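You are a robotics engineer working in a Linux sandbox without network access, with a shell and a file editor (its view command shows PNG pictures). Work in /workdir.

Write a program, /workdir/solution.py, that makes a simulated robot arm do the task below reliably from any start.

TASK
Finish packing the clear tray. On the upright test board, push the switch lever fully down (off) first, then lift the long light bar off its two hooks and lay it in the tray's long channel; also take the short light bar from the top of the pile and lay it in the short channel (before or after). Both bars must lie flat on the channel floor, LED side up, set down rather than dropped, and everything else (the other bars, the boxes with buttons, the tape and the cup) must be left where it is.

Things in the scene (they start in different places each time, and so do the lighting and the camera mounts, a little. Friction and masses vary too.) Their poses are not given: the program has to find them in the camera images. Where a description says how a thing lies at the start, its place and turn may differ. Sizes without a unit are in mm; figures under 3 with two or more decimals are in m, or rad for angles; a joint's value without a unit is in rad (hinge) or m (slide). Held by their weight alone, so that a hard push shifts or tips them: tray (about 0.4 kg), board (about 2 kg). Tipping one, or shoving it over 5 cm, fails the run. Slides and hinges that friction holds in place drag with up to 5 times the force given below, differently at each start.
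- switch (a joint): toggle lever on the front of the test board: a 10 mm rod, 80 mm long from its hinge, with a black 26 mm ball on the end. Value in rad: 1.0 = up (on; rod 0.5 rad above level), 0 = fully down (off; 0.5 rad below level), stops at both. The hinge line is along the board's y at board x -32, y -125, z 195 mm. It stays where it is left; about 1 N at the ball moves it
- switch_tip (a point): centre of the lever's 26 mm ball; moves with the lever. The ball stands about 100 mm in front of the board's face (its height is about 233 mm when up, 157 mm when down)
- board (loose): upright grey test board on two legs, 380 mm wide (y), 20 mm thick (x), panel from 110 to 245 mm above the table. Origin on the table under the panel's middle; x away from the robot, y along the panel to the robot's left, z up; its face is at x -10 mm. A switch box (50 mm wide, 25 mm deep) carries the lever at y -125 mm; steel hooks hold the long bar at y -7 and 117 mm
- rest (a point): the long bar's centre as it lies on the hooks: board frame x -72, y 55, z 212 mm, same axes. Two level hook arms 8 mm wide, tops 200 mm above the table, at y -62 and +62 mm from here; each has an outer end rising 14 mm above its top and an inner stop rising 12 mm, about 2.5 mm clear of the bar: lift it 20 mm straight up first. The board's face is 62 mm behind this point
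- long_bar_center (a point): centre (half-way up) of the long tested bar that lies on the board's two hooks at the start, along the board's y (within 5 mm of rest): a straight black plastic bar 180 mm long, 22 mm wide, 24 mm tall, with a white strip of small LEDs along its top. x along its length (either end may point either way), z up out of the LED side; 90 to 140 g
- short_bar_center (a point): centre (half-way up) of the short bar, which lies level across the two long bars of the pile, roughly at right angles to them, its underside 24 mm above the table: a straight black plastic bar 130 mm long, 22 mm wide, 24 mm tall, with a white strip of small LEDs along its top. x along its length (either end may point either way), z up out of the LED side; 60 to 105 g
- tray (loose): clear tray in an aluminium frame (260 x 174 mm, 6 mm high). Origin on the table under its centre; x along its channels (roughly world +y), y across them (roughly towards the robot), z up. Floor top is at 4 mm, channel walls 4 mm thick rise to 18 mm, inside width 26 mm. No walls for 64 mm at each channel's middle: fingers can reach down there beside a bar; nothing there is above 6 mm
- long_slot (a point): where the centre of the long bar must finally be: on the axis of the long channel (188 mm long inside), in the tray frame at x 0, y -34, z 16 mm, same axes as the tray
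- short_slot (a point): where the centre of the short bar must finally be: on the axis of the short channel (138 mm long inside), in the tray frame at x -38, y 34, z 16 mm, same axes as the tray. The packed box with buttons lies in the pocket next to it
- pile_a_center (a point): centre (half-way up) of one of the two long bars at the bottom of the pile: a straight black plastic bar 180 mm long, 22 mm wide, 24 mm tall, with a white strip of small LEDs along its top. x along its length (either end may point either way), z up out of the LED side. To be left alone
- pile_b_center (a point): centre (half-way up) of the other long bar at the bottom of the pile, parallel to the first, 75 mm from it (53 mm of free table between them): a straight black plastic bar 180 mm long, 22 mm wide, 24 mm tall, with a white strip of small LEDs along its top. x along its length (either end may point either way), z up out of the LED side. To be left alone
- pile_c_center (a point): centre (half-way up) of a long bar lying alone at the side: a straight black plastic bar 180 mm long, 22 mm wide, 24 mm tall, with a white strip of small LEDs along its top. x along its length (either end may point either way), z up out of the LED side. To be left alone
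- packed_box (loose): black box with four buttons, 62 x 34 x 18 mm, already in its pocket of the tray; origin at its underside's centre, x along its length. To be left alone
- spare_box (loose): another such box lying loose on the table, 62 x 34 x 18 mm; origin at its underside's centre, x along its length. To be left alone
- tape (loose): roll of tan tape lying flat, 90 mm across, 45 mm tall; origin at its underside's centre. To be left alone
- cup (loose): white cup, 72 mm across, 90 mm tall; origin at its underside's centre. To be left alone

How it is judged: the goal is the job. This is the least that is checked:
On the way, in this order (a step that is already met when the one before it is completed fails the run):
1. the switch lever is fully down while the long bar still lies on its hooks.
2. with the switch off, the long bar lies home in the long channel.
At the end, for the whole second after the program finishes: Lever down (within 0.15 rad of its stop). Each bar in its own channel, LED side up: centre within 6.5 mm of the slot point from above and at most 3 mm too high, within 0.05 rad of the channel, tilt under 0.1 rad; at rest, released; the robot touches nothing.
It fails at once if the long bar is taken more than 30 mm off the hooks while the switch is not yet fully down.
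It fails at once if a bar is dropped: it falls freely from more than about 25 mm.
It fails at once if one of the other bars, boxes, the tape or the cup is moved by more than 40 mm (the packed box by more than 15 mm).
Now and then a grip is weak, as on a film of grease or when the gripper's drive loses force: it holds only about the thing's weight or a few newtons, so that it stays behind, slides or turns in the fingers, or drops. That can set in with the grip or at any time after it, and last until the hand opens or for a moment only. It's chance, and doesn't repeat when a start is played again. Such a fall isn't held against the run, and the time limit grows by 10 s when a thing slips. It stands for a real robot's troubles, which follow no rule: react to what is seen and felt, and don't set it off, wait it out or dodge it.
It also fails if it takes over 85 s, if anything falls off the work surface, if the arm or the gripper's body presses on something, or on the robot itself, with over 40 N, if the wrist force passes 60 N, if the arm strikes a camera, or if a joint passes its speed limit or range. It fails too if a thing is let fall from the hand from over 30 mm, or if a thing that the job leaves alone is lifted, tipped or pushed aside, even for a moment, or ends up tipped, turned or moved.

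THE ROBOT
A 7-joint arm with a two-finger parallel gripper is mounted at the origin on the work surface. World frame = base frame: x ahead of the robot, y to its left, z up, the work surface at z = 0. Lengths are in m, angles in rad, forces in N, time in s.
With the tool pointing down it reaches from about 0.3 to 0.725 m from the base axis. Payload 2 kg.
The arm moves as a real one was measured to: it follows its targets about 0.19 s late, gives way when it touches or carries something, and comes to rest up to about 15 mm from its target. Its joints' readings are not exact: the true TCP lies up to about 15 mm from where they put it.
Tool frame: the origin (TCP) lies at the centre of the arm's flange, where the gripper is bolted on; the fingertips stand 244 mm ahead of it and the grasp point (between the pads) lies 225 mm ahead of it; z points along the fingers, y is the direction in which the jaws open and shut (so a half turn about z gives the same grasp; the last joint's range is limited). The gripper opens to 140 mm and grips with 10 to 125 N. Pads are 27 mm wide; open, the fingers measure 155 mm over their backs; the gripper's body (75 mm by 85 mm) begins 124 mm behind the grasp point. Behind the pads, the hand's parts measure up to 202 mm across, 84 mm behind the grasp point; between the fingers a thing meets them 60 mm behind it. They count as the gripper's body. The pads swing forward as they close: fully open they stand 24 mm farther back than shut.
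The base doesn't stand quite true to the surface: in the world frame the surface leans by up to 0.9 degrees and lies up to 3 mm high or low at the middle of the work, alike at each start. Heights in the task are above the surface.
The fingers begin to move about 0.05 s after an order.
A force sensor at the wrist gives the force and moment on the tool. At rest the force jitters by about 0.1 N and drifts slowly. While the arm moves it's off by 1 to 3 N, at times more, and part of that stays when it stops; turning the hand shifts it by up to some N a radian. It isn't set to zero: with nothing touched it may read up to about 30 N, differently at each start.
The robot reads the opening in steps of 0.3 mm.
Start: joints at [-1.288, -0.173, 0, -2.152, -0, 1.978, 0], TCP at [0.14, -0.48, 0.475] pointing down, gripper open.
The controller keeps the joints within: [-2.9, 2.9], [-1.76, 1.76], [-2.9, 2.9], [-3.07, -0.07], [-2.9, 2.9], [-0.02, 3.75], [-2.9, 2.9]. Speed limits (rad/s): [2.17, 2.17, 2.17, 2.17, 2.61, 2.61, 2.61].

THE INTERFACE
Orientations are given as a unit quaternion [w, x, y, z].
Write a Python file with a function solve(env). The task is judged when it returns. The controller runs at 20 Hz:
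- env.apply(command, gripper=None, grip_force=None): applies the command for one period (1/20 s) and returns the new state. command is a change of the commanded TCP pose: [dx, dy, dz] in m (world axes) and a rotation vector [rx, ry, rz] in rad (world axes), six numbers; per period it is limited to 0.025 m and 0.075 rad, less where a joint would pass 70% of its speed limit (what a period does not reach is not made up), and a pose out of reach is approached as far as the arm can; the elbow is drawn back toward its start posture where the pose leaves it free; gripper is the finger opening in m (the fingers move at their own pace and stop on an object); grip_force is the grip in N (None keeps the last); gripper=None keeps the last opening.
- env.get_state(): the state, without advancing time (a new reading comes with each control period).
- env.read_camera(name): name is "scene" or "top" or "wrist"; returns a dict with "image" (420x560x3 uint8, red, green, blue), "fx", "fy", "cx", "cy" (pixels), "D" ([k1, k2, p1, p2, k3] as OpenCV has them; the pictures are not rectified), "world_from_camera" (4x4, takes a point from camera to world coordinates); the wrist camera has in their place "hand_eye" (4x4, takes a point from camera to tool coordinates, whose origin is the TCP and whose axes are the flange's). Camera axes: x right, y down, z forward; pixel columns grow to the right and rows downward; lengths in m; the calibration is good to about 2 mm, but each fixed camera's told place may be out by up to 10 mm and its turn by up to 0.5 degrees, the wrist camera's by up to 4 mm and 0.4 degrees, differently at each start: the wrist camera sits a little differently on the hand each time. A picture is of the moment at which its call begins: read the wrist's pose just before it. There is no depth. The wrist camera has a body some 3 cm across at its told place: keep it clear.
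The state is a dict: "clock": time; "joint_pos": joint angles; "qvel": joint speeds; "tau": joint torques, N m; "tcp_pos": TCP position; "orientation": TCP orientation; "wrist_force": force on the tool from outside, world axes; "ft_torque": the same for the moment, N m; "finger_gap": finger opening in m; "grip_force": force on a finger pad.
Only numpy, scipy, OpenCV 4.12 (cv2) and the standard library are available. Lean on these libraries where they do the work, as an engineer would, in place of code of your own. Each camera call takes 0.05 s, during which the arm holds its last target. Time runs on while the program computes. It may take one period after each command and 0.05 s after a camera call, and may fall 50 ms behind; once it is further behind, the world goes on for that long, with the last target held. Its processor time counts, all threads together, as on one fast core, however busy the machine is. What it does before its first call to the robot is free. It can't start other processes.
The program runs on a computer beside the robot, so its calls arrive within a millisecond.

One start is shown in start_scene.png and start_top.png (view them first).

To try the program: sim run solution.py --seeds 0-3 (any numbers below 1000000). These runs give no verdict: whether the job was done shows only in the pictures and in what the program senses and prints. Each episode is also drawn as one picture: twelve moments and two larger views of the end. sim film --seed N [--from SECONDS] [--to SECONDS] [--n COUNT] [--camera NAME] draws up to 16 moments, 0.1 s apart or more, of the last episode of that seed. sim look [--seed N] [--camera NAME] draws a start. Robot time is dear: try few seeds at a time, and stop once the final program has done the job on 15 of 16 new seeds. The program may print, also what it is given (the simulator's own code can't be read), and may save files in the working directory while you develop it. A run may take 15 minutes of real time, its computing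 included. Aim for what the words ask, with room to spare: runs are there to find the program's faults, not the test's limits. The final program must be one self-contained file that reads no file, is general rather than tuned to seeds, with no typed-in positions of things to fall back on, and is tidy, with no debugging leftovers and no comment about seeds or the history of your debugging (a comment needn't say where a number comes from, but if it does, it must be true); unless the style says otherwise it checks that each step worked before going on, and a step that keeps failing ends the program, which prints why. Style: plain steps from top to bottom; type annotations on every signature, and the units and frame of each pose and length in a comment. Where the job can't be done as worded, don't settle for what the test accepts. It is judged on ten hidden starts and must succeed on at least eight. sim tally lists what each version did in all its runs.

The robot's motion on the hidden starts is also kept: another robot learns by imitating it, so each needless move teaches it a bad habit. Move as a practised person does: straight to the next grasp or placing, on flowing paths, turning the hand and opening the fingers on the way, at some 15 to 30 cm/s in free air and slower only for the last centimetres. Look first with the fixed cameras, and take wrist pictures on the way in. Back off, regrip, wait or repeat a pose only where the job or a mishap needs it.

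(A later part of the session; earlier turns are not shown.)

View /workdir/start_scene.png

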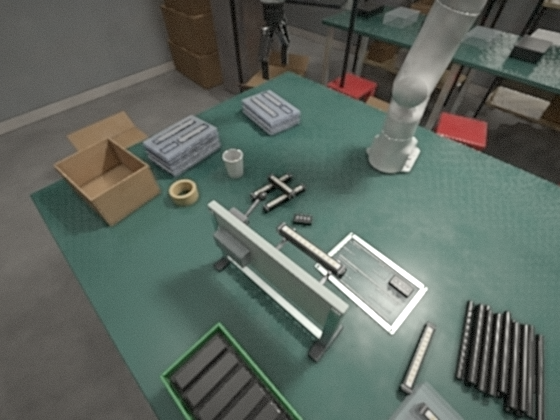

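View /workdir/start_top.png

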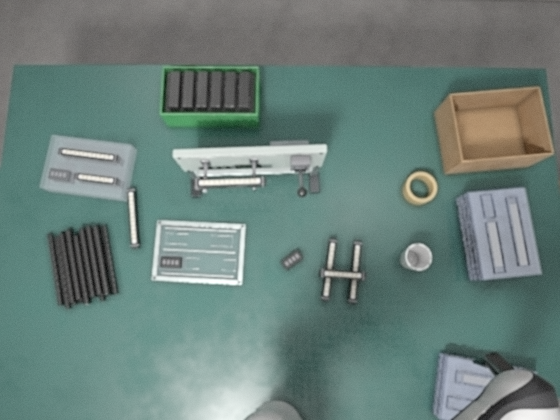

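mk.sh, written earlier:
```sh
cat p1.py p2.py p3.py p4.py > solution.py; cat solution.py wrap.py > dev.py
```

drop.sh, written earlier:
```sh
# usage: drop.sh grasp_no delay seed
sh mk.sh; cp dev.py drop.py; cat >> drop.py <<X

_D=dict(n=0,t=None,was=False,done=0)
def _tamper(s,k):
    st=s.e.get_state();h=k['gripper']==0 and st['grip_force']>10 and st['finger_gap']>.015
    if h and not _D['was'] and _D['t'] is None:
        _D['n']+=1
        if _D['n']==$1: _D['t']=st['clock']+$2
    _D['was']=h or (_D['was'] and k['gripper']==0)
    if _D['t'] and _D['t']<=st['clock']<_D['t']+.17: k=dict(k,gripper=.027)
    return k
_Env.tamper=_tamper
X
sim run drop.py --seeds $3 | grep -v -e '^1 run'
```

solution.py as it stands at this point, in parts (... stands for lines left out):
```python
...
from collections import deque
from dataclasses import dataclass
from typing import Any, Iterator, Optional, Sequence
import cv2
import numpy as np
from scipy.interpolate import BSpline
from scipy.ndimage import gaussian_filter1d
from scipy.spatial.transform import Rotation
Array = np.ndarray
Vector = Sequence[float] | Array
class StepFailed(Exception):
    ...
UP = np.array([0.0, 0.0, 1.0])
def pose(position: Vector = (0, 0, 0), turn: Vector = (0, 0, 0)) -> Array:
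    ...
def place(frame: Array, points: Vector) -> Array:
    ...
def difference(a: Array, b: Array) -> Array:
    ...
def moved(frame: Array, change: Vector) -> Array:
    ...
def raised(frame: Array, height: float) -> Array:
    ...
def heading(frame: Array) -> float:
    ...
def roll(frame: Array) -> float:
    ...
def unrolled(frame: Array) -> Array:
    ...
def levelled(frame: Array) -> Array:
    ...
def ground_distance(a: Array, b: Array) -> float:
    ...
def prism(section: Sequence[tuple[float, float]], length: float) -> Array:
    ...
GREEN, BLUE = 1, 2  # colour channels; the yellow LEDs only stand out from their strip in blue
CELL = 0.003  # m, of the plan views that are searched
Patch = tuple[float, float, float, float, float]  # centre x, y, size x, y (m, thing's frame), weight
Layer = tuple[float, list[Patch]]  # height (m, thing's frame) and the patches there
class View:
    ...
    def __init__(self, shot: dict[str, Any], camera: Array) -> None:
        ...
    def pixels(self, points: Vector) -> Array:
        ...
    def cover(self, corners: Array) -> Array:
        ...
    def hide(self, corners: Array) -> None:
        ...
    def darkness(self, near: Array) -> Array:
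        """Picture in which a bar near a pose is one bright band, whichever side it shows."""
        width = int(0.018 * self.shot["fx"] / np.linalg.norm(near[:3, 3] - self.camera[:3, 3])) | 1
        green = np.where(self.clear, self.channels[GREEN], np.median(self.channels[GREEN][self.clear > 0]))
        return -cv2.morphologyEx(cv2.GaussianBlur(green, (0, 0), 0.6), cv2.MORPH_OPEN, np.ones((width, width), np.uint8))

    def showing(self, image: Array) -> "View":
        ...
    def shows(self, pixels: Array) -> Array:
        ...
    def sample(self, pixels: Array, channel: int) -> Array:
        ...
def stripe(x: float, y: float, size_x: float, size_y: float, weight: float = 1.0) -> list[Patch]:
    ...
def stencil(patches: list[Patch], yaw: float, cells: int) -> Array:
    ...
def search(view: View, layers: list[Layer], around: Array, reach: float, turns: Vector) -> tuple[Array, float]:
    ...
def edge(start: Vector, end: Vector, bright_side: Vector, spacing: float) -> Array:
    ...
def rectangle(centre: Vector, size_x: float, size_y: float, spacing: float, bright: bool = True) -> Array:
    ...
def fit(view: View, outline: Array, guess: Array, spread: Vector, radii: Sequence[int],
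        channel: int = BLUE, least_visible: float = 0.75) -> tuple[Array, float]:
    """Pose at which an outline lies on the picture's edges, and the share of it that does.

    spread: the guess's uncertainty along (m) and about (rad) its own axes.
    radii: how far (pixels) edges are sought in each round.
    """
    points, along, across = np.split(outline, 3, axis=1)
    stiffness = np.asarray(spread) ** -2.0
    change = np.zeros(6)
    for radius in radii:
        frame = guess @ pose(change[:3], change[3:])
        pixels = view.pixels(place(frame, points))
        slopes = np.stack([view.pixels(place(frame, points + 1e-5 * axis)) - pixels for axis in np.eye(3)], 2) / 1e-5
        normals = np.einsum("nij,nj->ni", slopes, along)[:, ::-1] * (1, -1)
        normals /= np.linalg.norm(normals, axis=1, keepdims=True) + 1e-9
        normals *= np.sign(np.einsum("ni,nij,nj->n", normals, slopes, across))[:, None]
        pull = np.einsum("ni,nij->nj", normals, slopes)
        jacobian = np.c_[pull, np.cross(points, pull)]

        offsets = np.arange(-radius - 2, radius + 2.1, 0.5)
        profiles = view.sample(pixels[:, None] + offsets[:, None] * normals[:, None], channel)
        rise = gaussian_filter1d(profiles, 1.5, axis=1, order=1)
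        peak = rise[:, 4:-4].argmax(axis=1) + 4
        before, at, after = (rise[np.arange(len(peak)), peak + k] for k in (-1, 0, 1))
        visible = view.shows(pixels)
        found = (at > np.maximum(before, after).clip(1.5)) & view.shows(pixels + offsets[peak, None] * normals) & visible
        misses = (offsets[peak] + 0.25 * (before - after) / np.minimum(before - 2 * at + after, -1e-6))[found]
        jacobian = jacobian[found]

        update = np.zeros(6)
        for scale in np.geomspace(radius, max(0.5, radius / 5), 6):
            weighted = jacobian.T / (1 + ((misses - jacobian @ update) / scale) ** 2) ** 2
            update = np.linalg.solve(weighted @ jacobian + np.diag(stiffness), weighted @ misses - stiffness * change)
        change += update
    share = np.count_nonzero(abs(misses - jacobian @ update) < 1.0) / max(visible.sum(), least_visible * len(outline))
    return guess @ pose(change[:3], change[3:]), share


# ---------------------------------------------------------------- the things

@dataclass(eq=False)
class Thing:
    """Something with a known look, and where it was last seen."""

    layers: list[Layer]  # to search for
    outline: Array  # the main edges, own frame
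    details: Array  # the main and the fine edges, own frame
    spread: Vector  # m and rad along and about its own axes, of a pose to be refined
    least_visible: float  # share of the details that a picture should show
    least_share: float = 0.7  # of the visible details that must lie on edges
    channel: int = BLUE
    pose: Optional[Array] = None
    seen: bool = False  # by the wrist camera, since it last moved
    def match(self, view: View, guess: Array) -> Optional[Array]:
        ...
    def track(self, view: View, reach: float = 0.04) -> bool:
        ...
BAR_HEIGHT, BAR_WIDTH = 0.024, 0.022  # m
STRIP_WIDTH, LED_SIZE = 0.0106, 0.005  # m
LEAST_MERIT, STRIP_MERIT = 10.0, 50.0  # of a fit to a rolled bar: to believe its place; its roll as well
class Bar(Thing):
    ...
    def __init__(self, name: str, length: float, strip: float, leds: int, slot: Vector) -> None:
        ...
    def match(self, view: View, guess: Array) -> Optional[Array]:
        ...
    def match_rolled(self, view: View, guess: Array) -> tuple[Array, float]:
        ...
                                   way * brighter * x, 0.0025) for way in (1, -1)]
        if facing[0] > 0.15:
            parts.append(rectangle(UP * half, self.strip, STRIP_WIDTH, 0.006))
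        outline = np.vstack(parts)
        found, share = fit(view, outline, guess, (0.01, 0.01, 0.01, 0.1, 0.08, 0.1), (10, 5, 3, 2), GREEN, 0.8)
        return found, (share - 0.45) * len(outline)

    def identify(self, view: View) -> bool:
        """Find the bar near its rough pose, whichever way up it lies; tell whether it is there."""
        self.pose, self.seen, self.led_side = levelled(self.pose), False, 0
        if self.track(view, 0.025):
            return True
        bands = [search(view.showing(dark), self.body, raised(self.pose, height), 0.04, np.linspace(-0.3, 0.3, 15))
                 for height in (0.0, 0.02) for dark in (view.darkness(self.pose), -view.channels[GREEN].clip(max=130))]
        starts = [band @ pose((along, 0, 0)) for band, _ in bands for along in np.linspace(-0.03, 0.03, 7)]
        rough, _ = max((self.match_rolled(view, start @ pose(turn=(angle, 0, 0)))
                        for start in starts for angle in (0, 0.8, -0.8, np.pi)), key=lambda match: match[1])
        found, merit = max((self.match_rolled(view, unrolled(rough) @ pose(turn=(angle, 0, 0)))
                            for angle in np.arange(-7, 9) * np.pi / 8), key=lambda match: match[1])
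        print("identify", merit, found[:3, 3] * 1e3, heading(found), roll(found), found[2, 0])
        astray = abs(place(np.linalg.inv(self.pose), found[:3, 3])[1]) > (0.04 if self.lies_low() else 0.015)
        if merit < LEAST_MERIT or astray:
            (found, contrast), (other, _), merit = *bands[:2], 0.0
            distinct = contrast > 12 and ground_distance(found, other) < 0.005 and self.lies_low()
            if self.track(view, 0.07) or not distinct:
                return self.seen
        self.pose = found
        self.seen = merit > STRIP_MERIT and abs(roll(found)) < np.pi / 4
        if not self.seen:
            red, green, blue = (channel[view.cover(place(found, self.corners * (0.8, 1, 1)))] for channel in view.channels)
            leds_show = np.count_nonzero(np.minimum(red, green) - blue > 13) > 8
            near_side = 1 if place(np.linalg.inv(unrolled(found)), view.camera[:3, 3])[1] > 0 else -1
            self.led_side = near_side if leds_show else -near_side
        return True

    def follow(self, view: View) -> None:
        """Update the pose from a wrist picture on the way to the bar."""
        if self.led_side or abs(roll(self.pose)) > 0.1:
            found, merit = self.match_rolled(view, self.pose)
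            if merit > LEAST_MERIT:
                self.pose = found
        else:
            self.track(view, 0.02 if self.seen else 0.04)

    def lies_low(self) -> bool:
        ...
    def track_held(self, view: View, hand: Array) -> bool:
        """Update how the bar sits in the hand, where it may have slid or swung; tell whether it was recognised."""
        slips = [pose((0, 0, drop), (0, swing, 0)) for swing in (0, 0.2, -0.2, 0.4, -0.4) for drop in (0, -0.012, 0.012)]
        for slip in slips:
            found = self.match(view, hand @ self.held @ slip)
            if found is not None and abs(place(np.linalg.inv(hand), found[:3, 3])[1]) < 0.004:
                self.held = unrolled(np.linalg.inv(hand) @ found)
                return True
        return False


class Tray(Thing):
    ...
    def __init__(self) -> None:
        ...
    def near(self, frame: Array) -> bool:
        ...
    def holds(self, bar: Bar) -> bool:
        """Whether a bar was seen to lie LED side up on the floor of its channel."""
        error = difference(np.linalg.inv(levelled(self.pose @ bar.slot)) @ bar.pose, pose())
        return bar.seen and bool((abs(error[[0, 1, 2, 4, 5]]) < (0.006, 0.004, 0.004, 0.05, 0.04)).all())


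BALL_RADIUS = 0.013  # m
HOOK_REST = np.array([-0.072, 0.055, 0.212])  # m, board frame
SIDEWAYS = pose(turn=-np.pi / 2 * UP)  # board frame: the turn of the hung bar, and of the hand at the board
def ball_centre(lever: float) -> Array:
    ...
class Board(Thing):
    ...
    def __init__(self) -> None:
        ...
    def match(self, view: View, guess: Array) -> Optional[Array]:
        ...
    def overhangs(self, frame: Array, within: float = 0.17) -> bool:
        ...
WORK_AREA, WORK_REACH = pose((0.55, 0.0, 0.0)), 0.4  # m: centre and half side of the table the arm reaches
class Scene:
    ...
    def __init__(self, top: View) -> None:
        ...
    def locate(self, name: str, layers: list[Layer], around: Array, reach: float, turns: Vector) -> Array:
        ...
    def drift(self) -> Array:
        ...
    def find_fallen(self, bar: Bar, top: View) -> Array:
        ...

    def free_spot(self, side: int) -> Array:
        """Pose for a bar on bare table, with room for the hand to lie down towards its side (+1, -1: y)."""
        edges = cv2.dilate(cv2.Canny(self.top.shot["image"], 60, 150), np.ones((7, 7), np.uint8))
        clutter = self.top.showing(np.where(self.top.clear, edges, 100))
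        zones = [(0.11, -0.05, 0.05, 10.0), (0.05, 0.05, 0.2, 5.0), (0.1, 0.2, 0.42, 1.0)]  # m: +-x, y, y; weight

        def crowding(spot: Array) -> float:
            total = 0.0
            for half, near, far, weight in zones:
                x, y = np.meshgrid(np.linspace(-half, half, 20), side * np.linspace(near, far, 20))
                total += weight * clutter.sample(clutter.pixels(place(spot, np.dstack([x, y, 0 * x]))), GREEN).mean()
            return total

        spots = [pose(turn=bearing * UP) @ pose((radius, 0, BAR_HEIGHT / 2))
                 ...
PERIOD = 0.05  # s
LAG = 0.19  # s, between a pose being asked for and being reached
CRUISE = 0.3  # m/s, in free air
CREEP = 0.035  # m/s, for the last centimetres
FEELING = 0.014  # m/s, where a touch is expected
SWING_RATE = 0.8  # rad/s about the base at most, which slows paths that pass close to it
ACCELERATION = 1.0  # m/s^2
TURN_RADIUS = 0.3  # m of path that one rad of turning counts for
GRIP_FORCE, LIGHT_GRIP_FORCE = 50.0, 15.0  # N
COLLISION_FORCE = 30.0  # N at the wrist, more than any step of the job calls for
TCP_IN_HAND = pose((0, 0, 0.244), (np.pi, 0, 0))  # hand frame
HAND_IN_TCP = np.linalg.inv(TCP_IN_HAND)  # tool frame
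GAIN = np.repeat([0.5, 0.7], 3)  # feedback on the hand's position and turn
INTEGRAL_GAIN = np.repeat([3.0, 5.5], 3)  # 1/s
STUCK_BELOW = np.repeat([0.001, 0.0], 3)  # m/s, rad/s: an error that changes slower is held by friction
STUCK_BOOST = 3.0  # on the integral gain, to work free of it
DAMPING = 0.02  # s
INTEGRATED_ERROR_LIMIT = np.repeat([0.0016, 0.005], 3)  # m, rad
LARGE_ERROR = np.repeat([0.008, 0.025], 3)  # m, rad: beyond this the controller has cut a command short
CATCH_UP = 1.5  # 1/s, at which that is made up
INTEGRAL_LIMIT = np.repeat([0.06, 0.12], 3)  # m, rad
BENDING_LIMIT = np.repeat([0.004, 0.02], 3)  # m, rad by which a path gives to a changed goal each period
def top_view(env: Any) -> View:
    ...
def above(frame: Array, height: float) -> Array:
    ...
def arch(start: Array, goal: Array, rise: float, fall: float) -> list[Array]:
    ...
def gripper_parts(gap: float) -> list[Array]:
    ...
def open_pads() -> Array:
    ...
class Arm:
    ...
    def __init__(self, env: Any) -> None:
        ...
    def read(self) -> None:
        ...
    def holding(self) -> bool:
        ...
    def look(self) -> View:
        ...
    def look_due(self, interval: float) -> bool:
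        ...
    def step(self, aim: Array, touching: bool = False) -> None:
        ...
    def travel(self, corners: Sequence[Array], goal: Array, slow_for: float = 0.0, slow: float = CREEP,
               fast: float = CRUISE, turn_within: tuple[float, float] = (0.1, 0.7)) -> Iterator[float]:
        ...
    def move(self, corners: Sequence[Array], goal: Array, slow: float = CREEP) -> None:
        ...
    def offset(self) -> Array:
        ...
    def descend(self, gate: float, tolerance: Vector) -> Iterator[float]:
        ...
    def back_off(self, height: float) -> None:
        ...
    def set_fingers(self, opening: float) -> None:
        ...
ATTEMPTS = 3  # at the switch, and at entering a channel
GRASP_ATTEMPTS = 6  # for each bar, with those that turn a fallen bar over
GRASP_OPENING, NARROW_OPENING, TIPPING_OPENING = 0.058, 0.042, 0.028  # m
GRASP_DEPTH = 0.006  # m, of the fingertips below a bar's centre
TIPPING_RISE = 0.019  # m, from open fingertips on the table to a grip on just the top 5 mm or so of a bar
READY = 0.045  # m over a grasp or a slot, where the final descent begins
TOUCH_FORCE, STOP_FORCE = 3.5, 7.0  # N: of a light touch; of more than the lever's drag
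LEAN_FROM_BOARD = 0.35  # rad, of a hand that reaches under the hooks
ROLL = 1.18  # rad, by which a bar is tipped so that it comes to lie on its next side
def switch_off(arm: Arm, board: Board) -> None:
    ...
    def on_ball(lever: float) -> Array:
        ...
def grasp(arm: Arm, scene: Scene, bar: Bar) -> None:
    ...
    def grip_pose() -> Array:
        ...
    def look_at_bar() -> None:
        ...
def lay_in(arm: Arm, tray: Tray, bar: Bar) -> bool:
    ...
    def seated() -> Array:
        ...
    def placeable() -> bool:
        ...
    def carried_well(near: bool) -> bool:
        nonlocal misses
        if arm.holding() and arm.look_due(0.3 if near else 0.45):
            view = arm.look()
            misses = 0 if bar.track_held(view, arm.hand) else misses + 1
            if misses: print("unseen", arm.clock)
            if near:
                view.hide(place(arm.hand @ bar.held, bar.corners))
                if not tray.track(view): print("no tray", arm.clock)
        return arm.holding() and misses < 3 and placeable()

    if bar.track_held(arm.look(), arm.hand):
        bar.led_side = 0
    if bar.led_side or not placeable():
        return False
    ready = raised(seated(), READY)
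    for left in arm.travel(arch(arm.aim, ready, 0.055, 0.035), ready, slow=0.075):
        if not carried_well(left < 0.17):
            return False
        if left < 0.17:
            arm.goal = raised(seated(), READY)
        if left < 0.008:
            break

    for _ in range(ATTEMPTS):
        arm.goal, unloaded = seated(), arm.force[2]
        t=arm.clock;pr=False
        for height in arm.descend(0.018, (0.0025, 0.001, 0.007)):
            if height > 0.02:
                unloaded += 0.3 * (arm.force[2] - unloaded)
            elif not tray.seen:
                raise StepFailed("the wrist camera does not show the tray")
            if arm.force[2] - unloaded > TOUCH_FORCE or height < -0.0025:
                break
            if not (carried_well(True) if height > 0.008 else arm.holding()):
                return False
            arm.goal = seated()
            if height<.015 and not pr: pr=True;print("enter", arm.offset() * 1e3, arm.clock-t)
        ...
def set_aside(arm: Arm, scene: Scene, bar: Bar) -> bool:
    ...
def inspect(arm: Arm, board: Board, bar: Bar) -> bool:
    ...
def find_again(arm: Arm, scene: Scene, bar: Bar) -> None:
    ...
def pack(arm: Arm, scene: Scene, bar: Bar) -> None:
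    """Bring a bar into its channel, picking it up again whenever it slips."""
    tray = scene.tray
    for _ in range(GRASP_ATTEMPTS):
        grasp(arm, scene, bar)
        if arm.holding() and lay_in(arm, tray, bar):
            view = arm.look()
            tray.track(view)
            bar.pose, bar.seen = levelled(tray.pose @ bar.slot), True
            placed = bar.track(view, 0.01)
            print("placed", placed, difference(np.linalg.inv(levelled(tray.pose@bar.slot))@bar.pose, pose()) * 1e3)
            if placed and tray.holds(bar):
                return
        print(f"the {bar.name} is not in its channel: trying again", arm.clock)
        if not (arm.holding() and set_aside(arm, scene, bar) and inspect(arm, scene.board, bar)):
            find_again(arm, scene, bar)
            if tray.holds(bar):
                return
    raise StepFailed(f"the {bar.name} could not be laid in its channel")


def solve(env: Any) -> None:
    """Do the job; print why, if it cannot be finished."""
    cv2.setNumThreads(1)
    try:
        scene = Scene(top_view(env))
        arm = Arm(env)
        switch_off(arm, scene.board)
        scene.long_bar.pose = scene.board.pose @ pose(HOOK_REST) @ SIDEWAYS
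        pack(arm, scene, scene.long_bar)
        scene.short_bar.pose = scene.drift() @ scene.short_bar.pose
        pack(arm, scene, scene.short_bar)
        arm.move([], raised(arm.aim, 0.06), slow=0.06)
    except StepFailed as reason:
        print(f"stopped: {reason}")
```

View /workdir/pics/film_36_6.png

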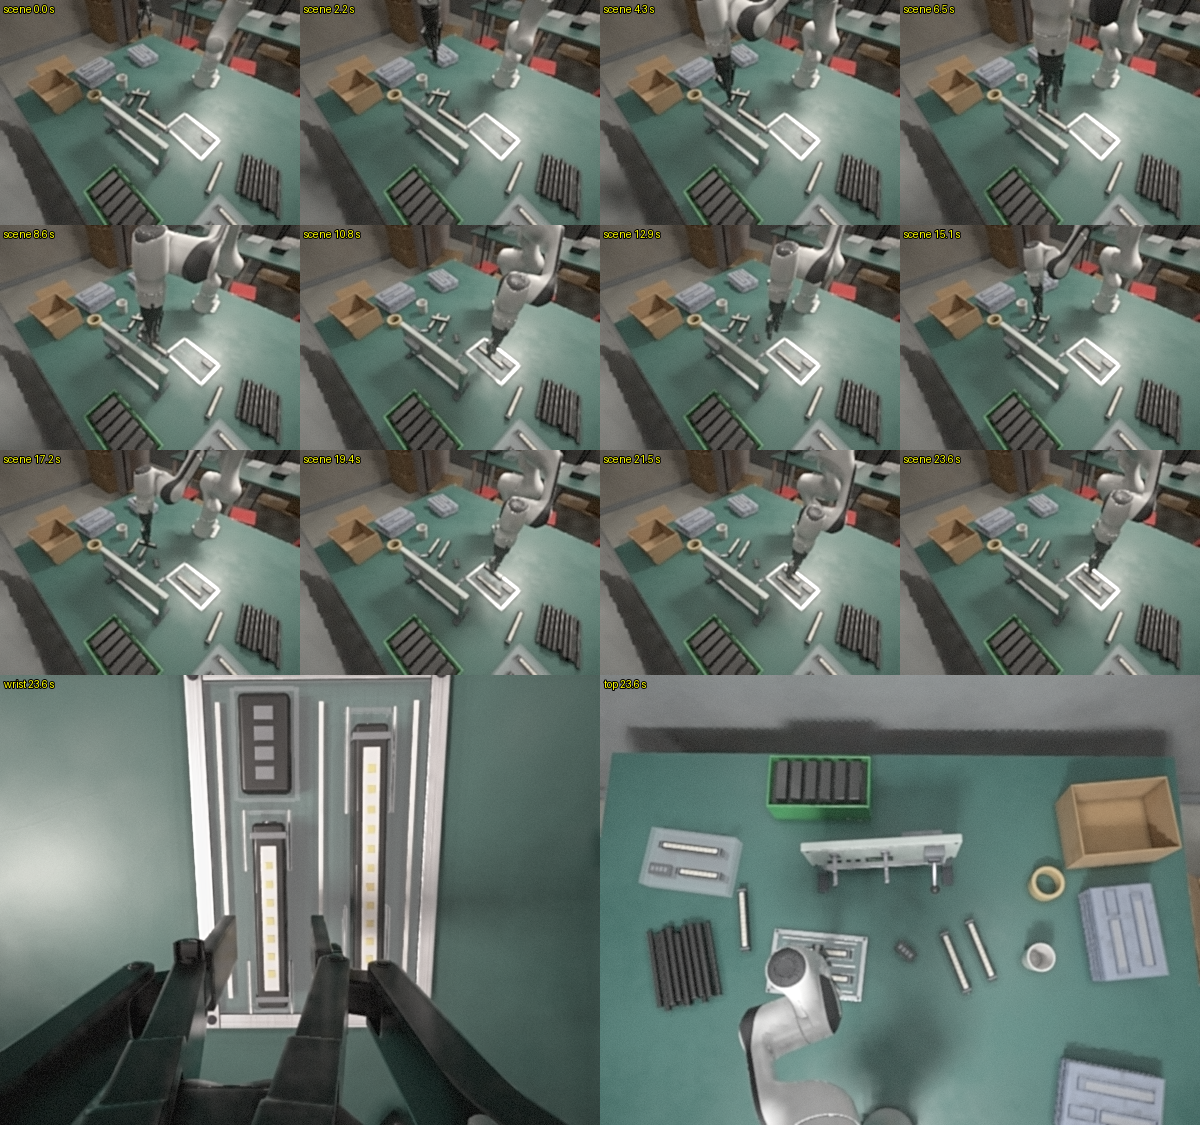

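```bash
cd /workdir && sh drop.sh 1 1.6 6; sh drop.sh 1 1.35 13
```

```text
seed 6: stopped at 65.23 s: the program stopped with an error, or used up its computing time (65.23 s, 1.38 s of it while the program computed)
  peaks (forces smoothed over 0.04 s; joint_speed as a share of its limit): {'wrist_N': 17.4, 'joint_speed': 0.49}
  printed:
    Traceback (most recent call last):
      File "/workdir/drop.py", line 1006, in solve
        print('log',h,'t',env.get_state()['clock']);_pk.dump(_L,open(f'd/run_{h}.pkl','wb'))
                                                    ~~~~~~~~^^^^^^^^^^^^^^^^^^^^^^^^^^^^^^^^
    OSError: [Errno 27] File too large
    switch 8.026297999154071 0.0009404649021355072 5.025
    grasp False [ 2.6 -0.1  1.1 -3.2] 0.019592 8.525
    the long bar is not in its channel: trying again 10.425
    identify 34.65 [532.7 235.8  -0.9] -1.6588789913457025 -1.407296172486541 0.07905472980474142
    fallen 26.501497268676758 [334. 195.  12.] 1.4999999999999998
    identify 23.4 [333.1 187.   12.6] -1.7152454072328858 1.85429696195474 -0.0007514342638600887
    grasp True [ 1.1  0.5  0.7 -0.1] 0.021172 23.4083
    the long bar is not in its channel: trying again 23.4083
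    aside -1 0 [276.5 327.9  10.6] 23.4083
    aside down [ 1.9 -0.2 -2.9 -0.2] 7.639546285645734
    identify 47.699999999999996 [279.7 327.    8.8] 0.8902885111880338 1.4890488239133561 -0.008539833734488952
    grasp True [ 0.9 -0.2  1.4 -0.4] 0.020224 38.1333
    the long bar is not in its channel: trying again 38.1333
    aside -1 -1 [276.5 327.9  10.6] 38.1333
    aside down [ 0.1 -1.1 -2.8 -3.3] 4.048687807177592
    grasp False [1.3 0.2 0.1 0.3] 0.019592 48.4833
    no tray 51.1833
    no tray 51.4833
    no tray 51.7833
    enter [-0.2 -0.3 13.4 -1.5] 1.2000000000000028
    down 4.214986629102912 [-0.4 -0.   1.  -0.9] 54.5333 [-0.2 -0.5  5. ] -0.0015277874740635656
    placed True [ 0.4  1.2 -0.8  0.   0.   6. ]
    grasp False [ 1.   0.9  0.6 -0.1] 0.019275999999999998 59.2333
    enter [-0.2  0.1 14.8  0.1] 1.8500000000000014
    down 7.2549283304765035 [ 0.4  0.3  2.  -0.2] 64.2333 [-0.6 -0.3  4. ] -0.0012479654859840537
    placed True [ 0.8  0.8  0.8  0.  -0.   2.7]
    log 9a185d t 65.2333
seed 6 drawn, picture: /workdir/pics/film_39_6.png
seed 13: stopped at 77.86 s: the program stopped with an error, or used up its computing time (77.86 s, 1.76 s of it while the program computed)
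  peaks (forces smoothed over 0.04 s; joint_speed as a share of its limit): {'wrist_N': 17.96, 'joint_speed': 0.5}
  printed:
    Traceback (most recent call last):
      File "/workdir/drop.py", line 1006, in solve
        print('log',h,'t',env.get_state()['clock']);_pk.dump(_L,open(f'd/run_{h}.pkl','wb'))
                                                    ~~~~~~~~^^^^^^^^^^^^^^^^^^^^^^^^^^^^^^^^
    OSError: [Errno 27] File too large
    switch 8.384201438487235 0.001029600496370603 5.1833
    grasp False [ 0.9  0.2  2.  -6.2] 0.019592 8.6833
    the long bar is not in its channel: trying again 10.3333
    identify 37.14999999999999 [516.6 313.8   8.4] -1.4466372956879296 -0.018257876021710997 0.023993265858164844
    fallen 23.457592010498047 [652. 282.  12.] 1.8599999999999999
    identify 35.800000000000004 [652.8 277.3  18.4] -1.2492305403092852 2.8538810114528452 -0.018548418204749815
    grasp True [0.1 0.3 1.3 0.3] 0.021488 23.7167
    the long bar is not in its channel: trying again 23.7167
    aside 1 0 [308.5  30.9  12. ] 23.7167
    aside down [ 0.5 -1.4  0.4 -2.7] 12.24117967636532
    identify 38.24999999999999 [312.7  28.   15.2] 0.0838828954031538 -1.2346012317745918 -0.0015837102565149366
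    grasp True [1.7 1.  1.2 3.9] 0.018643999999999997 37.5
    the long bar is not in its channel: trying again 37.5
    aside -1 -1 [308.5  30.9  12. ] 37.5
    aside down [ 1.7  0.1 -6.5 -0.8] 3.628540164164436
    identify 13.949999999999992 [300.1  65.7   2.3] 0.04539910728013655 3.020948863953648 -0.0014651203108086096
    grasp True [ 0.6  0.4  1.2 -1.6] 0.02054 51.0083
    the long bar is not in its channel: trying again 51.0083
    aside -1 -1 [308.5  30.9  12. ] 51.0083
    aside down [ 1.4 -0.6 -5.6 -0.6] 4.0524645572069495
    grasp False [ 0.7 -0.7 -0.   3. ] 0.019592 61.6583
    enter [-0.2 -0.  14.  -3.1] 1.4000000000000057
    down 4.364907918877849 [-0.6  0.3  0.5 -1.3] 67.0083 [ 0.6 -0.3  5.7] -0.00016246658322138
    placed True [-0.2  1.  -0.5  0.  -0.   4.4]
    grasp False [-0.2  1.4  0.2  0.2] 0.019592 72.0083
    enter [-0.2 -0.  14.2 -0.3] 1.3999999999999915
    down 8.301746577854153 [ 0.3  0.5  0.9 -0. ] 76.8583 [ 0.2 -0.2  5.7] 0.0001613140226367743
    placed True [ 1.   0.8 -1.3  0.  -0.  -0.7]
    log d27a6c t 77.8583
seed 13 drawn, picture: /workdir/pics/film_40_13.png
```

```bash
cd /workdir && python3 - <<'E'
import re
s=open('p2.py').read()
a=s.index("    def identify(self");b=s.index("    def follow(")
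s=s[:a]+'''    def identify(self, view: View) -> bool:
        """Find the bar near its rough pose, whichever way up it lies; tell whether it is there."""
        self.pose, self.seen, self.led_side = levelled(self.pose), False, 0
        if self.track(view, 0.025):
            return True

        # Without a level strip to go by, fit the whole body, starting from the dark bands in the picture.
        bands = [search(view.showing(dark), self.body, raised(self.pose, height), 0.04, np.linspace(-0.3, 0.3, 15))
                 for height in (0.0, 0.02) for dark in (view.darkness(self.pose), -view.channels[GREEN].clip(max=130))]
        starts = [band @ pose((along, 0, 0)) for band, _ in bands for along in np.linspace(-0.03, 0.03, 7)]
        rough, _ = max((self.match_rolled(view, start @ pose(turn=(angle, 0, 0)))
                        for start in starts for angle in (0, 0.8, -0.8, np.pi)), key=lambda match: match[1])
        found, merit = max((self.match_rolled(view, unrolled(rough) @ pose(turn=(angle, 0, 0)))
                            for angle in np.arange(-7, 9) * np.pi / 8), key=lambda match: match[1])
        astray = abs(place(np.linalg.inv(self.pose), found[:3, 3])[1]) > (0.04 if self.lies_low() else 0.015)
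        if merit < LEAST_MERIT or astray:  # a band alone will do if both kinds of picture agree on it
            (found, contrast), (second_opinion, _) = bands[:2]
            merit = 0.0
            distinct = contrast > 12 and ground_distance(found, second_opinion) < 0.005 and self.lies_low()
            if self.track(view, 0.07) or not distinct:
                return self.seen

        red, green, blue = (channel[view.cover(place(found, self.corners * (0.8, 1, 1)))] for channel in view.channels)
        leds_show = np.count_nonzero(np.minimum(red, green) - blue > 13) > 8
        self.pose, self.seen = found, leds_show and merit > STRIP_MERIT and abs(roll(found)) < np.pi / 4
        if not self.seen:
            near_side = 1 if place(np.linalg.inv(unrolled(found)), view.camera[:3, 3])[1] > 0 else -1
            self.led_side = near_side if leds_show else -near_side
        return True

'''+s[b:]
s=re.sub(r'\n *print\("fallen".*','',s)
s=s.replace("bool((abs(error[[0, 1, 2, 4, 5]]) < (0.006, 0.004, 0.004, 0.05, 0.04)).all())","bool((abs(error) < (0.006, 0.004, 0.004, 0.1, 0.05, 0.04)).all())  # m and rad")
open('p2.py','w').write(s)
s=open('p4.py').read()
s=s.replace('                if not tray.track(view): print("no tray", arm.clock)','                tray.track(view)')
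for pat in [r'print\("switch"',r'print\("grasp"',r'if misses: print',r't=arm.clock;pr',r'if height<.015',r'print\("down"',r'print\("aside',r'print\("placed"']:
    s,n=re.subn(r'\n *'+pat+'.*','',s);assert n,pat
s=s.replace('''            placed = bar.track(view, 0.01)
            if placed and tray.holds(bar):''','''            if bar.track(view, 0.01) and tray.holds(bar):''')
s=s.replace('trying again", arm.clock)','trying again")')
s=s.replace('''        arm.move([], raised(arm.aim, 0.06), slow=0.06)
''','''        arm.move([], raised(arm.aim, 0.06), slow=0.06)
        print("done: the switch is off and both bars lie in their channels")
''')
open('p4.py','w').write(s)
E
sh mk.sh; grep -n "print(" solution.py; awk 'length>120{print FILENAME":"NR": "length}' solution.py; python3 -m pyflakes solution.py 2>&1 | head; python3 - <<'E'
import ast,re
src=open('/workdir/solution.py').read();t=ast.parse(src)
for n in ast.walk(t):
    if isinstance(n,ast.FunctionDef):
        if n.returns is None or any(a.annotation is None and a.arg!='self' for a in n.args.args): print('ann',n.name)
        if len(re.findall(r'\b'+n.name+r'\b',src))<2 and n.name!='solve': print('unused',n.name)
for w in set(re.findall(r'\b[A-Z_]{3,}\b',src)):
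    if len(re.findall(r'\b'+w+r'\b',src))<2: print('once',w)
E
wc -l solution.py; cat p4.py
```

```text
956:        print(f"the {bar.name} is not in its channel: trying again")
976:        print("done: the switch is off and both bars lie in their channels")
978:        print(f"stopped: {reason}")
solution.py:130: 121
solution.py:224: 121
solution.py:376: 121
once INTER_NEAREST
once TCP
once INTER_CUBIC
once MORPH_OPEN
once MORPH_TOPHAT
once TM_CCORR
978 solution.py
# ---------------------------------------------------------------- the job

ATTEMPTS = 3  # at the switch, and at entering a channel
GRASP_ATTEMPTS = 6  # for each bar, with those that turn a fallen bar over
GRASP_OPENING, NARROW_OPENING, TIPPING_OPENING = 0.058, 0.042, 0.028  # m
GRASP_DEPTH = 0.006  # m, of the fingertips below a bar's centre
TIPPING_RISE = 0.019  # m, from open fingertips on the table to a grip on just the top 5 mm or so of a bar
READY = 0.045  # m over a grasp or a slot, where the final descent begins
TOUCH_FORCE, STOP_FORCE = 3.5, 7.0  # N: of a light touch; of more than the lever's drag
LEAN_FROM_BOARD = 0.35  # rad, of a hand that reaches under the hooks
ROLL = 1.18  # rad, by which a bar is tipped so that it comes to lie on its next side


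def switch_off(arm: Arm, board: Board) -> None:
    """Push the lever down along its arc with the shut fingertips until its stop is felt."""
    def on_ball(lever: float) -> Array:
        return board.pose @ pose(ball_centre(lever) + BALL_RADIUS * UP) @ SIDEWAYS

    arm.opening = 0.0
    for attempt in range(ATTEMPTS):
        top = on_ball(1.0)
        corners = [above(top, top[2, 3] + height) for height in (0.1, 0.04, 0.0)]
        corners += [on_ball(lever)[:3, 3] for lever in (0.75, 0.5, 0.3)]
        if attempt:  # start again from beside the ball, where the fingers do not hide it
            arm.move([above(arm.aim, top[2, 3] + 0.08)], raised(top @ pose((0.05, 0.05, 0)), 0.1))
        unloaded = arm.force[2]
        for left in arm.travel(corners, on_ball(0.1), slow_for=0.08, slow=0.09, turn_within=(0.0, 0.7)):
            if 0.11 < left < 0.3 and arm.look_due(0.2) and board.track(arm.look()):
                arm.goal = on_ball(0.1)
            if left > 0.08:
                unloaded += 0.3 * (arm.force[2] - unloaded)
            if (left < 0.11 and not board.seen) or arm.force[2] - unloaded > 1.7 * STOP_FORCE:
                break
        if not board.seen:
            continue
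        stop, stalled = on_ball(0.0)[2, 3], False
        while not stalled and arm.aim[2, 3] > stop - 0.03:
            before = arm.hand[2, 3]
            arm.step(raised(arm.aim, -0.03 * PERIOD), touching=True)
            stalled = arm.force[2] - unloaded > STOP_FORCE and before - arm.hand[2, 3] < 0.0004
        if stalled and arm.hand[2, 3] < stop + 0.007:
            return
    raise StepFailed("the lever's lower stop was not felt" if board.seen else "the switch was not recognised")


def grasp(arm: Arm, scene: Scene, bar: Bar) -> None:
    """Go to a bar, homing in by the wrist camera, and close the fingers on its middle.

    A bar that does not show its LEDs is placed less exactly, so the table beside it is felt for first.
    """
    if scene.board.overhangs(bar.pose, 0.05):
        raise StepFailed(f"the {bar.name} has fallen under the board, out of the hand's reach")
    lean = LEAN_FROM_BOARD if scene.board.overhangs(bar.pose) else 0.0
    depth = GRASP_DEPTH - 0.4 * lean * NARROW_OPENING  # the lower finger of a leaning hand must clear the table
    feel = bool(bar.led_side) and bar.lies_low()

    def grip_pose() -> Array:
        middle = levelled(bar.pose) if bar.led_side else unrolled(bar.pose)
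        middle[2, 3] = max(middle[2, 3], BAR_HEIGHT / 2) if feel else middle[2, 3]
        return moved(raised(middle, -depth), np.r_[0, 0, 0, -lean * scene.board.pose[:3, 1]])

    def look_at_bar() -> None:
        if arm.look_due(0.25):
            bar.follow(arm.look())

    ready, leaving = raised(grip_pose(), READY), arm.aim[2, 3]
    if leaving > ready[2, 3] and ground_distance(arm.aim, ready) < 0.25:
        corners = [above(ready, leaving)]
    else:
        corners = arch(arm.aim, ready, 0.055, 0.045)
    for left in arm.travel(corners, ready, slow=0.075):
        if len(corners) == 1 or arm.hand[2, 3] > leaving + 0.025:
            arm.opening = NARROW_OPENING if lean else GRASP_OPENING
        if left < 0.13:
            look_at_bar()
            arm.goal = raised(grip_pose(), READY)
        if left < 0.008:
            break

    arm.goal, unloaded, touched = grip_pose(), arm.force[2], False
    for height in arm.descend(0.02, (0.008, 0.004, 0.04)):
        if height > 0.026:
            unloaded += 0.3 * (arm.force[2] - unloaded)
            look_at_bar()
            arm.goal = grip_pose()
        elif not (bar.seen or bar.led_side):
            return
        touched = arm.force[2] - unloaded > TOUCH_FORCE + 1
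        if touched or (arm.hand[2, 3] < -0.015 if feel else arm.aim[2, 3] < arm.goal[2, 3]):
            break
    bar.tippable = feel and arm.hand[2, 3] < 0.01 and not lean and not scene.tray.near(bar.pose)
    if touched or feel:
        arm.back_off(TIPPING_RISE if bar.tippable else 0.003)
    arm.set_fingers(0.0)
    bar.held = np.linalg.inv(arm.hand) @ bar.pose
    bar.held = pose(bar.held[:3, 3] * (1, 0, 1), (0, -np.arcsin(bar.held[2, 0]), 0))


def lay_in(arm: Arm, tray: Tray, bar: Bar) -> bool:
    """Carry the held bar to its channel and release it on the floor; tell whether it got that far."""
    misses = 0

    def seated() -> Array:
        return unrolled(levelled(tray.pose @ bar.slot) @ np.linalg.inv(bar.held))

    def placeable() -> bool:
        along, _, up = bar.held[:3, 3]
        return abs(along) < 0.016 and up < BAR_HEIGHT / 2 and abs(bar.held[2, 0]) < 0.5

    def carried_well(near: bool) -> bool:
        nonlocal misses
        if arm.holding() and arm.look_due(0.3 if near else 0.45):
            view = arm.look()
            misses = 0 if bar.track_held(view, arm.hand) else misses + 1
            if near:
                view.hide(place(arm.hand @ bar.held, bar.corners))
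                tray.track(view)
        return arm.holding() and misses < 3 and placeable()

    if bar.track_held(arm.look(), arm.hand):
        bar.led_side = 0
    if bar.led_side or not placeable():
        return False
    ready = raised(seated(), READY)
    for left in arm.travel(arch(arm.aim, ready, 0.055, 0.035), ready, slow=0.075):
        if not carried_well(left < 0.17):
            return False
        if left < 0.17:
            arm.goal = raised(seated(), READY)
        if left < 0.008:
            break

    for _ in range(ATTEMPTS):
        arm.goal, unloaded = seated(), arm.force[2]
        for height in arm.descend(0.018, (0.0025, 0.001, 0.007)):
            if height > 0.02:
                unloaded += 0.3 * (arm.force[2] - unloaded)
            elif not tray.seen:
                raise StepFailed("the wrist camera does not show the tray")
            if arm.force[2] - unloaded > TOUCH_FORCE or height < -0.0025:
                break
            if not (carried_well(True) if height > 0.008 else arm.holding()):
                return False
            arm.goal = seated()
        if arm.offset()[2] < 0.005:
            arm.set_fingers(NARROW_OPENING)
            return True
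        arm.move([], raised(arm.goal, 0.03))  # it has come down on a wall
    return False


def set_aside(arm: Arm, scene: Scene, bar: Bar) -> bool:
    """Put the held bar on bare table, tipping it over if called for; False if it slips on the way."""
    tip = bar.led_side if bar.tippable else 0
    spot = scene.free_spot(-tip or 1)
    down = raised(spot, 0.008 * abs(tip)) @ pose(turn=(tip * ROLL, 0, 0))
    ready = raised(down, READY if bar.led_side else 0.1)
    for _ in arm.travel(arch(arm.aim, ready, 0.1, 0.04), ready, slow=0.075, turn_within=(0.15, 0.85), fast=0.22):
        if not arm.holding():
            return False
    arm.goal, unloaded = down, arm.force[2]
    if not tip:
        arm.grip = LIGHT_GRIP_FORCE  # lets a bar that hangs askew swing flat
    for height in arm.descend(0.02, (0.01, 0.01, 0.05)):
        if arm.force[2] - unloaded > (TOUCH_FORCE if tip else STOP_FORCE) or height < -0.02:
            break
    arm.grip = GRIP_FORCE
    if tip:  # ease the fingers apart, and draw the lower one out from under the bar
        for opening in np.linspace(arm.gap, TIPPING_OPENING, 10):
            arm.opening = opening
            arm.step(raised(arm.aim, 0.0005), touching=True)
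        arm.move([], pose(-0.04 * tip * spot[:3, 1]) @ arm.aim, slow=0.05)
    else:
        arm.back_off(0.0)
        arm.set_fingers(NARROW_OPENING)
        arm.move([], raised(arm.aim, 0.04), slow=0.1)
    bar.pose = spot
    return True


def inspect(arm: Arm, board: Board, bar: Bar) -> bool:
    """Look at a roughly known bar from above and aside to learn where its LEDs are; False if it is not there."""
    level, overhung = levelled(bar.pose), board.overhangs(bar.pose)
    height = 0.27 if overhung else 0.12  # m, of the fingertips over the bar
    towards = -board.pose[:3, 0] if overhung else arm.aim[:3, 3] * (0.8, 1, 1) - level[:3, 3]
    side = 1 if towards @ level[:3, 1] > 0 else -1
    lookout = level @ pose((0.045, side * 0.42 * (height + arm.camera[2, 3]) - arm.camera[1, 3], height))
    top = max(arm.aim[2, 3], lookout[2, 3])
    for _ in arm.travel([above(arm.aim, top), above(lookout, top)], lookout, slow=0.08, turn_within=(0.15, 0.9)):
        pass
    return bar.identify(arm.look())


def find_again(arm: Arm, scene: Scene, bar: Bar) -> None:
    """Find a bar that is not in the hand: close below it if it is there, else by the top camera."""
    if arm.opening == 0:
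        arm.opening = GRASP_OPENING
    bar.seen = False
    likely = min(bar.pose, scene.tray.pose @ bar.slot, key=lambda spot: ground_distance(arm.hand, spot))
    if ground_distance(arm.hand, likely) < 0.07 and not bar.led_side and not scene.board.overhangs(likely):
        bar.pose = levelled(likely)
        lookout = raised(bar.pose, 0.065)
        arm.move([above(arm.aim, max(arm.aim[2, 3], lookout[2, 3]))], lookout, slow=0.08)
        arm.set_fingers(GRASP_OPENING)
        if bar.identify(arm.look()) and bar.seen:
            return
    arm.move(arch(arm.aim, arm.home, 0.02, 0.04)[1:3], arm.home, slow=0.1)
    bar.pose = scene.find_fallen(bar, top_view(arm.env))
    if not inspect(arm, scene.board, bar):
        raise StepFailed(f"the {bar.name} cannot be found again")


def pack(arm: Arm, scene: Scene, bar: Bar) -> None:
    """Bring a bar into its channel, picking it up again whenever it slips."""
    tray = scene.tray
    for _ in range(GRASP_ATTEMPTS):
        grasp(arm, scene, bar)
        if arm.holding() and lay_in(arm, tray, bar):
            view = arm.look()
            tray.track(view)
            bar.pose, bar.seen = levelled(tray.pose @ bar.slot), True
            if bar.track(view, 0.01) and tray.holds(bar):
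                return
        print(f"the {bar.name} is not in its channel: trying again")
        if not (arm.holding() and set_aside(arm, scene, bar) and inspect(arm, scene.board, bar)):
            find_again(arm, scene, bar)
            if tray.holds(bar):
                return
    raise StepFailed(f"the {bar.name} could not be laid in its channel")


def solve(env: Any) -> None:
    """Do the job; print why, if it cannot be finished."""
    cv2.setNumThreads(1)
    try:
        scene = Scene(top_view(env))
        arm = Arm(env)
        switch_off(arm, scene.board)
        scene.long_bar.pose = scene.board.pose @ pose(HOOK_REST) @ SIDEWAYS
        pack(arm, scene, scene.long_bar)
        scene.short_bar.pose = scene.drift() @ scene.short_bar.pose
        pack(arm, scene, scene.short_bar)
        arm.move([], raised(arm.aim, 0.06), slow=0.06)
        print("done: the switch is off and both bars lie in their channels")
    except StepFailed as reason:
        print(f"stopped: {reason}")
```

```bash
cd /workdir && python3 - <<'E'
s=open('p2.py').read()
def rep(a,b):
    global s
    assert a in s,a
    s=s.replace(a,b)
rep('''        return -cv2.morphologyEx(cv2.GaussianBlur(green, (0, 0), 0.6), cv2.MORPH_OPEN, np.ones((width, width), np.uint8))''','''        smooth = cv2.GaussianBlur(green, (0, 0), 0.6)
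        return -cv2.morphologyEx(smooth, cv2.MORPH_OPEN, np.ones((width, width), np.uint8))''')
rep('''        found = (at > np.maximum(before, after).clip(1.5)) & view.shows(pixels + offsets[peak, None] * normals) & visible''','''        sharp = at > np.maximum(before, after).clip(1.5)
        found = sharp & visible & view.shows(pixels + offsets[peak, None] * normals)''')
rep('''        slips = [pose((0, 0, drop), (0, swing, 0)) for swing in (0, 0.2, -0.2, 0.4, -0.4) for drop in (0, -0.012, 0.012)]''','''        slips = [pose((0, 0, drop), (0, swing, 0))  # bar frame
                 for swing in (0, 0.2, -0.2, 0.4, -0.4) for drop in (0, -0.012, 0.012)]''')
rep('''        def crowding(spot: Array) -> float:
''','''        def crowding(spot: Array) -> float:
            """Weighted density of edges in the zones around a pose."""
''')
rep("    pose: Optional[Array] = None\n","    pose: Optional[Array] = None  # world frame\n")
open('p2.py','w').write(s)
s=open('p4.py').read()
rep('''    def on_ball(lever: float) -> Array:
''','''    def on_ball(lever: float) -> Array:
        """World pose of the hand on top of the ball at a switch value (rad)."""
''')
rep('''    def grip_pose() -> Array:
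''','''    def grip_pose() -> Array:
        """World pose of the hand on the bar as last seen."""
''')
rep('''    def look_at_bar() -> None:
''','''    def look_at_bar() -> None:
        """Take a wrist picture of the bar every 0.25 s."""
''')
rep('''    def seated() -> Array:
''','''    def seated() -> Array:
        """World pose of the hand with the bar, as it is now held, lying in its channel."""
''')
rep('''    def placeable() -> bool:
        along, _, up = bar.held[:3, 3]
''','''    def placeable() -> bool:
        """Whether the fingers will fit into the gap in the channel's walls and stay clear of the floor."""
        along, _, up = bar.held[:3, 3]  # m, hand frame
''')
rep('''    def carried_well(near: bool) -> bool:
''','''    def carried_well(near: bool) -> bool:
        """Watch the bar, and the tray when it is near; tell whether the bar can still be laid in."""
''')
rep("        top = on_ball(1.0)\n","        # Come down on the ball, finding it with the wrist camera on the way, and sweep it down.\n        top = on_ball(1.0)\n")
rep("        stop, stalled = on_ball(0.0)[2, 3], False\n","\n        # Press on until the lever no longer gives; that must happen at the height of its stop.\n        stop, stalled = on_ball(0.0)[2, 3], False  # m, world z\n")
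rep("    ready, leaving = raised(grip_pose(), READY), arm.aim[2, 3]\n","    # Travel to just over the bar, setting the opening once the fingers are clear of the last place.\n    ready, leaving = raised(grip_pose(), READY), arm.aim[2, 3]  # world pose; m, world z\n")
rep("    arm.goal, unloaded, touched = grip_pose()","    # Sink around the bar and close; a bar that was not recognised is left untouched.\n    arm.goal, unloaded, touched = grip_pose()")
rep("    if bar.track_held(arm.look(), arm.hand):\n","    # Check the grip, then carry the bar to just over its channel.\n    if bar.track_held(arm.look(), arm.hand):\n")
rep("    for _ in range(ATTEMPTS):\n        arm.goal, unloaded = seated()","    # Lower it between the walls, and let go only when it is down at the floor.\n    for _ in range(ATTEMPTS):\n        arm.goal, unloaded = seated()")
rep("    spot = scene.free_spot(-tip or 1)\n","    spot = scene.free_spot(-tip or 1)  # world pose of the bar\n")
rep("pose(turn=(tip * ROLL, 0, 0))\n","pose(turn=(tip * ROLL, 0, 0))  # world pose of the hand\n")
rep("    top = max(arm.aim[2, 3], lookout[2, 3])\n","    top = max(arm.aim[2, 3], lookout[2, 3])  # m, world z\n")
rep("    A bar that does not show its LEDs is placed less exactly","    A bar that does not show its LEDs is located less exactly")
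rep("    depth = GRASP_DEPTH - 0.4 * lean * NARROW_OPENING  # the lower","    depth = GRASP_DEPTH - 0.4 * lean * NARROW_OPENING  # m; the lower")
open('p4.py','w').write(s)
E
sh mk.sh; awk 'length>120{print FILENAME":"NR": "length}' solution.py; sim run solution.py --seeds 100-103
```

```text
seed 100: ran (24.85 s, 0.25 s of it while the program computed)
  peaks (forces smoothed over 0.04 s; joint_speed as a share of its limit): {'wrist_N': 11.08, 'joint_speed': 0.49}
  printed:
    done: the switch is off and both bars lie in their channels
seed 101: ran (24.41 s, 0.26 s of it while the program computed)
  peaks (forces smoothed over 0.04 s; joint_speed as a share of its limit): {'wrist_N': 12.13, 'joint_speed': 0.36}
  printed:
    done: the switch is off and both bars lie in their channels
seed 102: ran (24.62 s, 0.27 s of it while the program computed)
  peaks (forces smoothed over 0.04 s; joint_speed as a share of its limit): {'wrist_N': 11.86, 'joint_speed': 0.37}
  printed:
    done: the switch is off and both bars lie in their channels
seed 103: ran (24.97 s, 0.27 s of it while the program computed)
  peaks (forces smoothed over 0.04 s; joint_speed as a share of its limit): {'wrist_N': 10.89, 'joint_speed': 0.32}
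  printed:
    done: the switch is off and both bars lie in their channels
seed 100 drawn, picture: /workdir/pics/film_44_100.png
seed 101 drawn, picture: /workdir/pics/film_44_101.png
seed 102 drawn, picture: /workdir/pics/film_44_102.png
seed 103 drawn, picture: /workdir/pics/film_44_103.png
4 run
```

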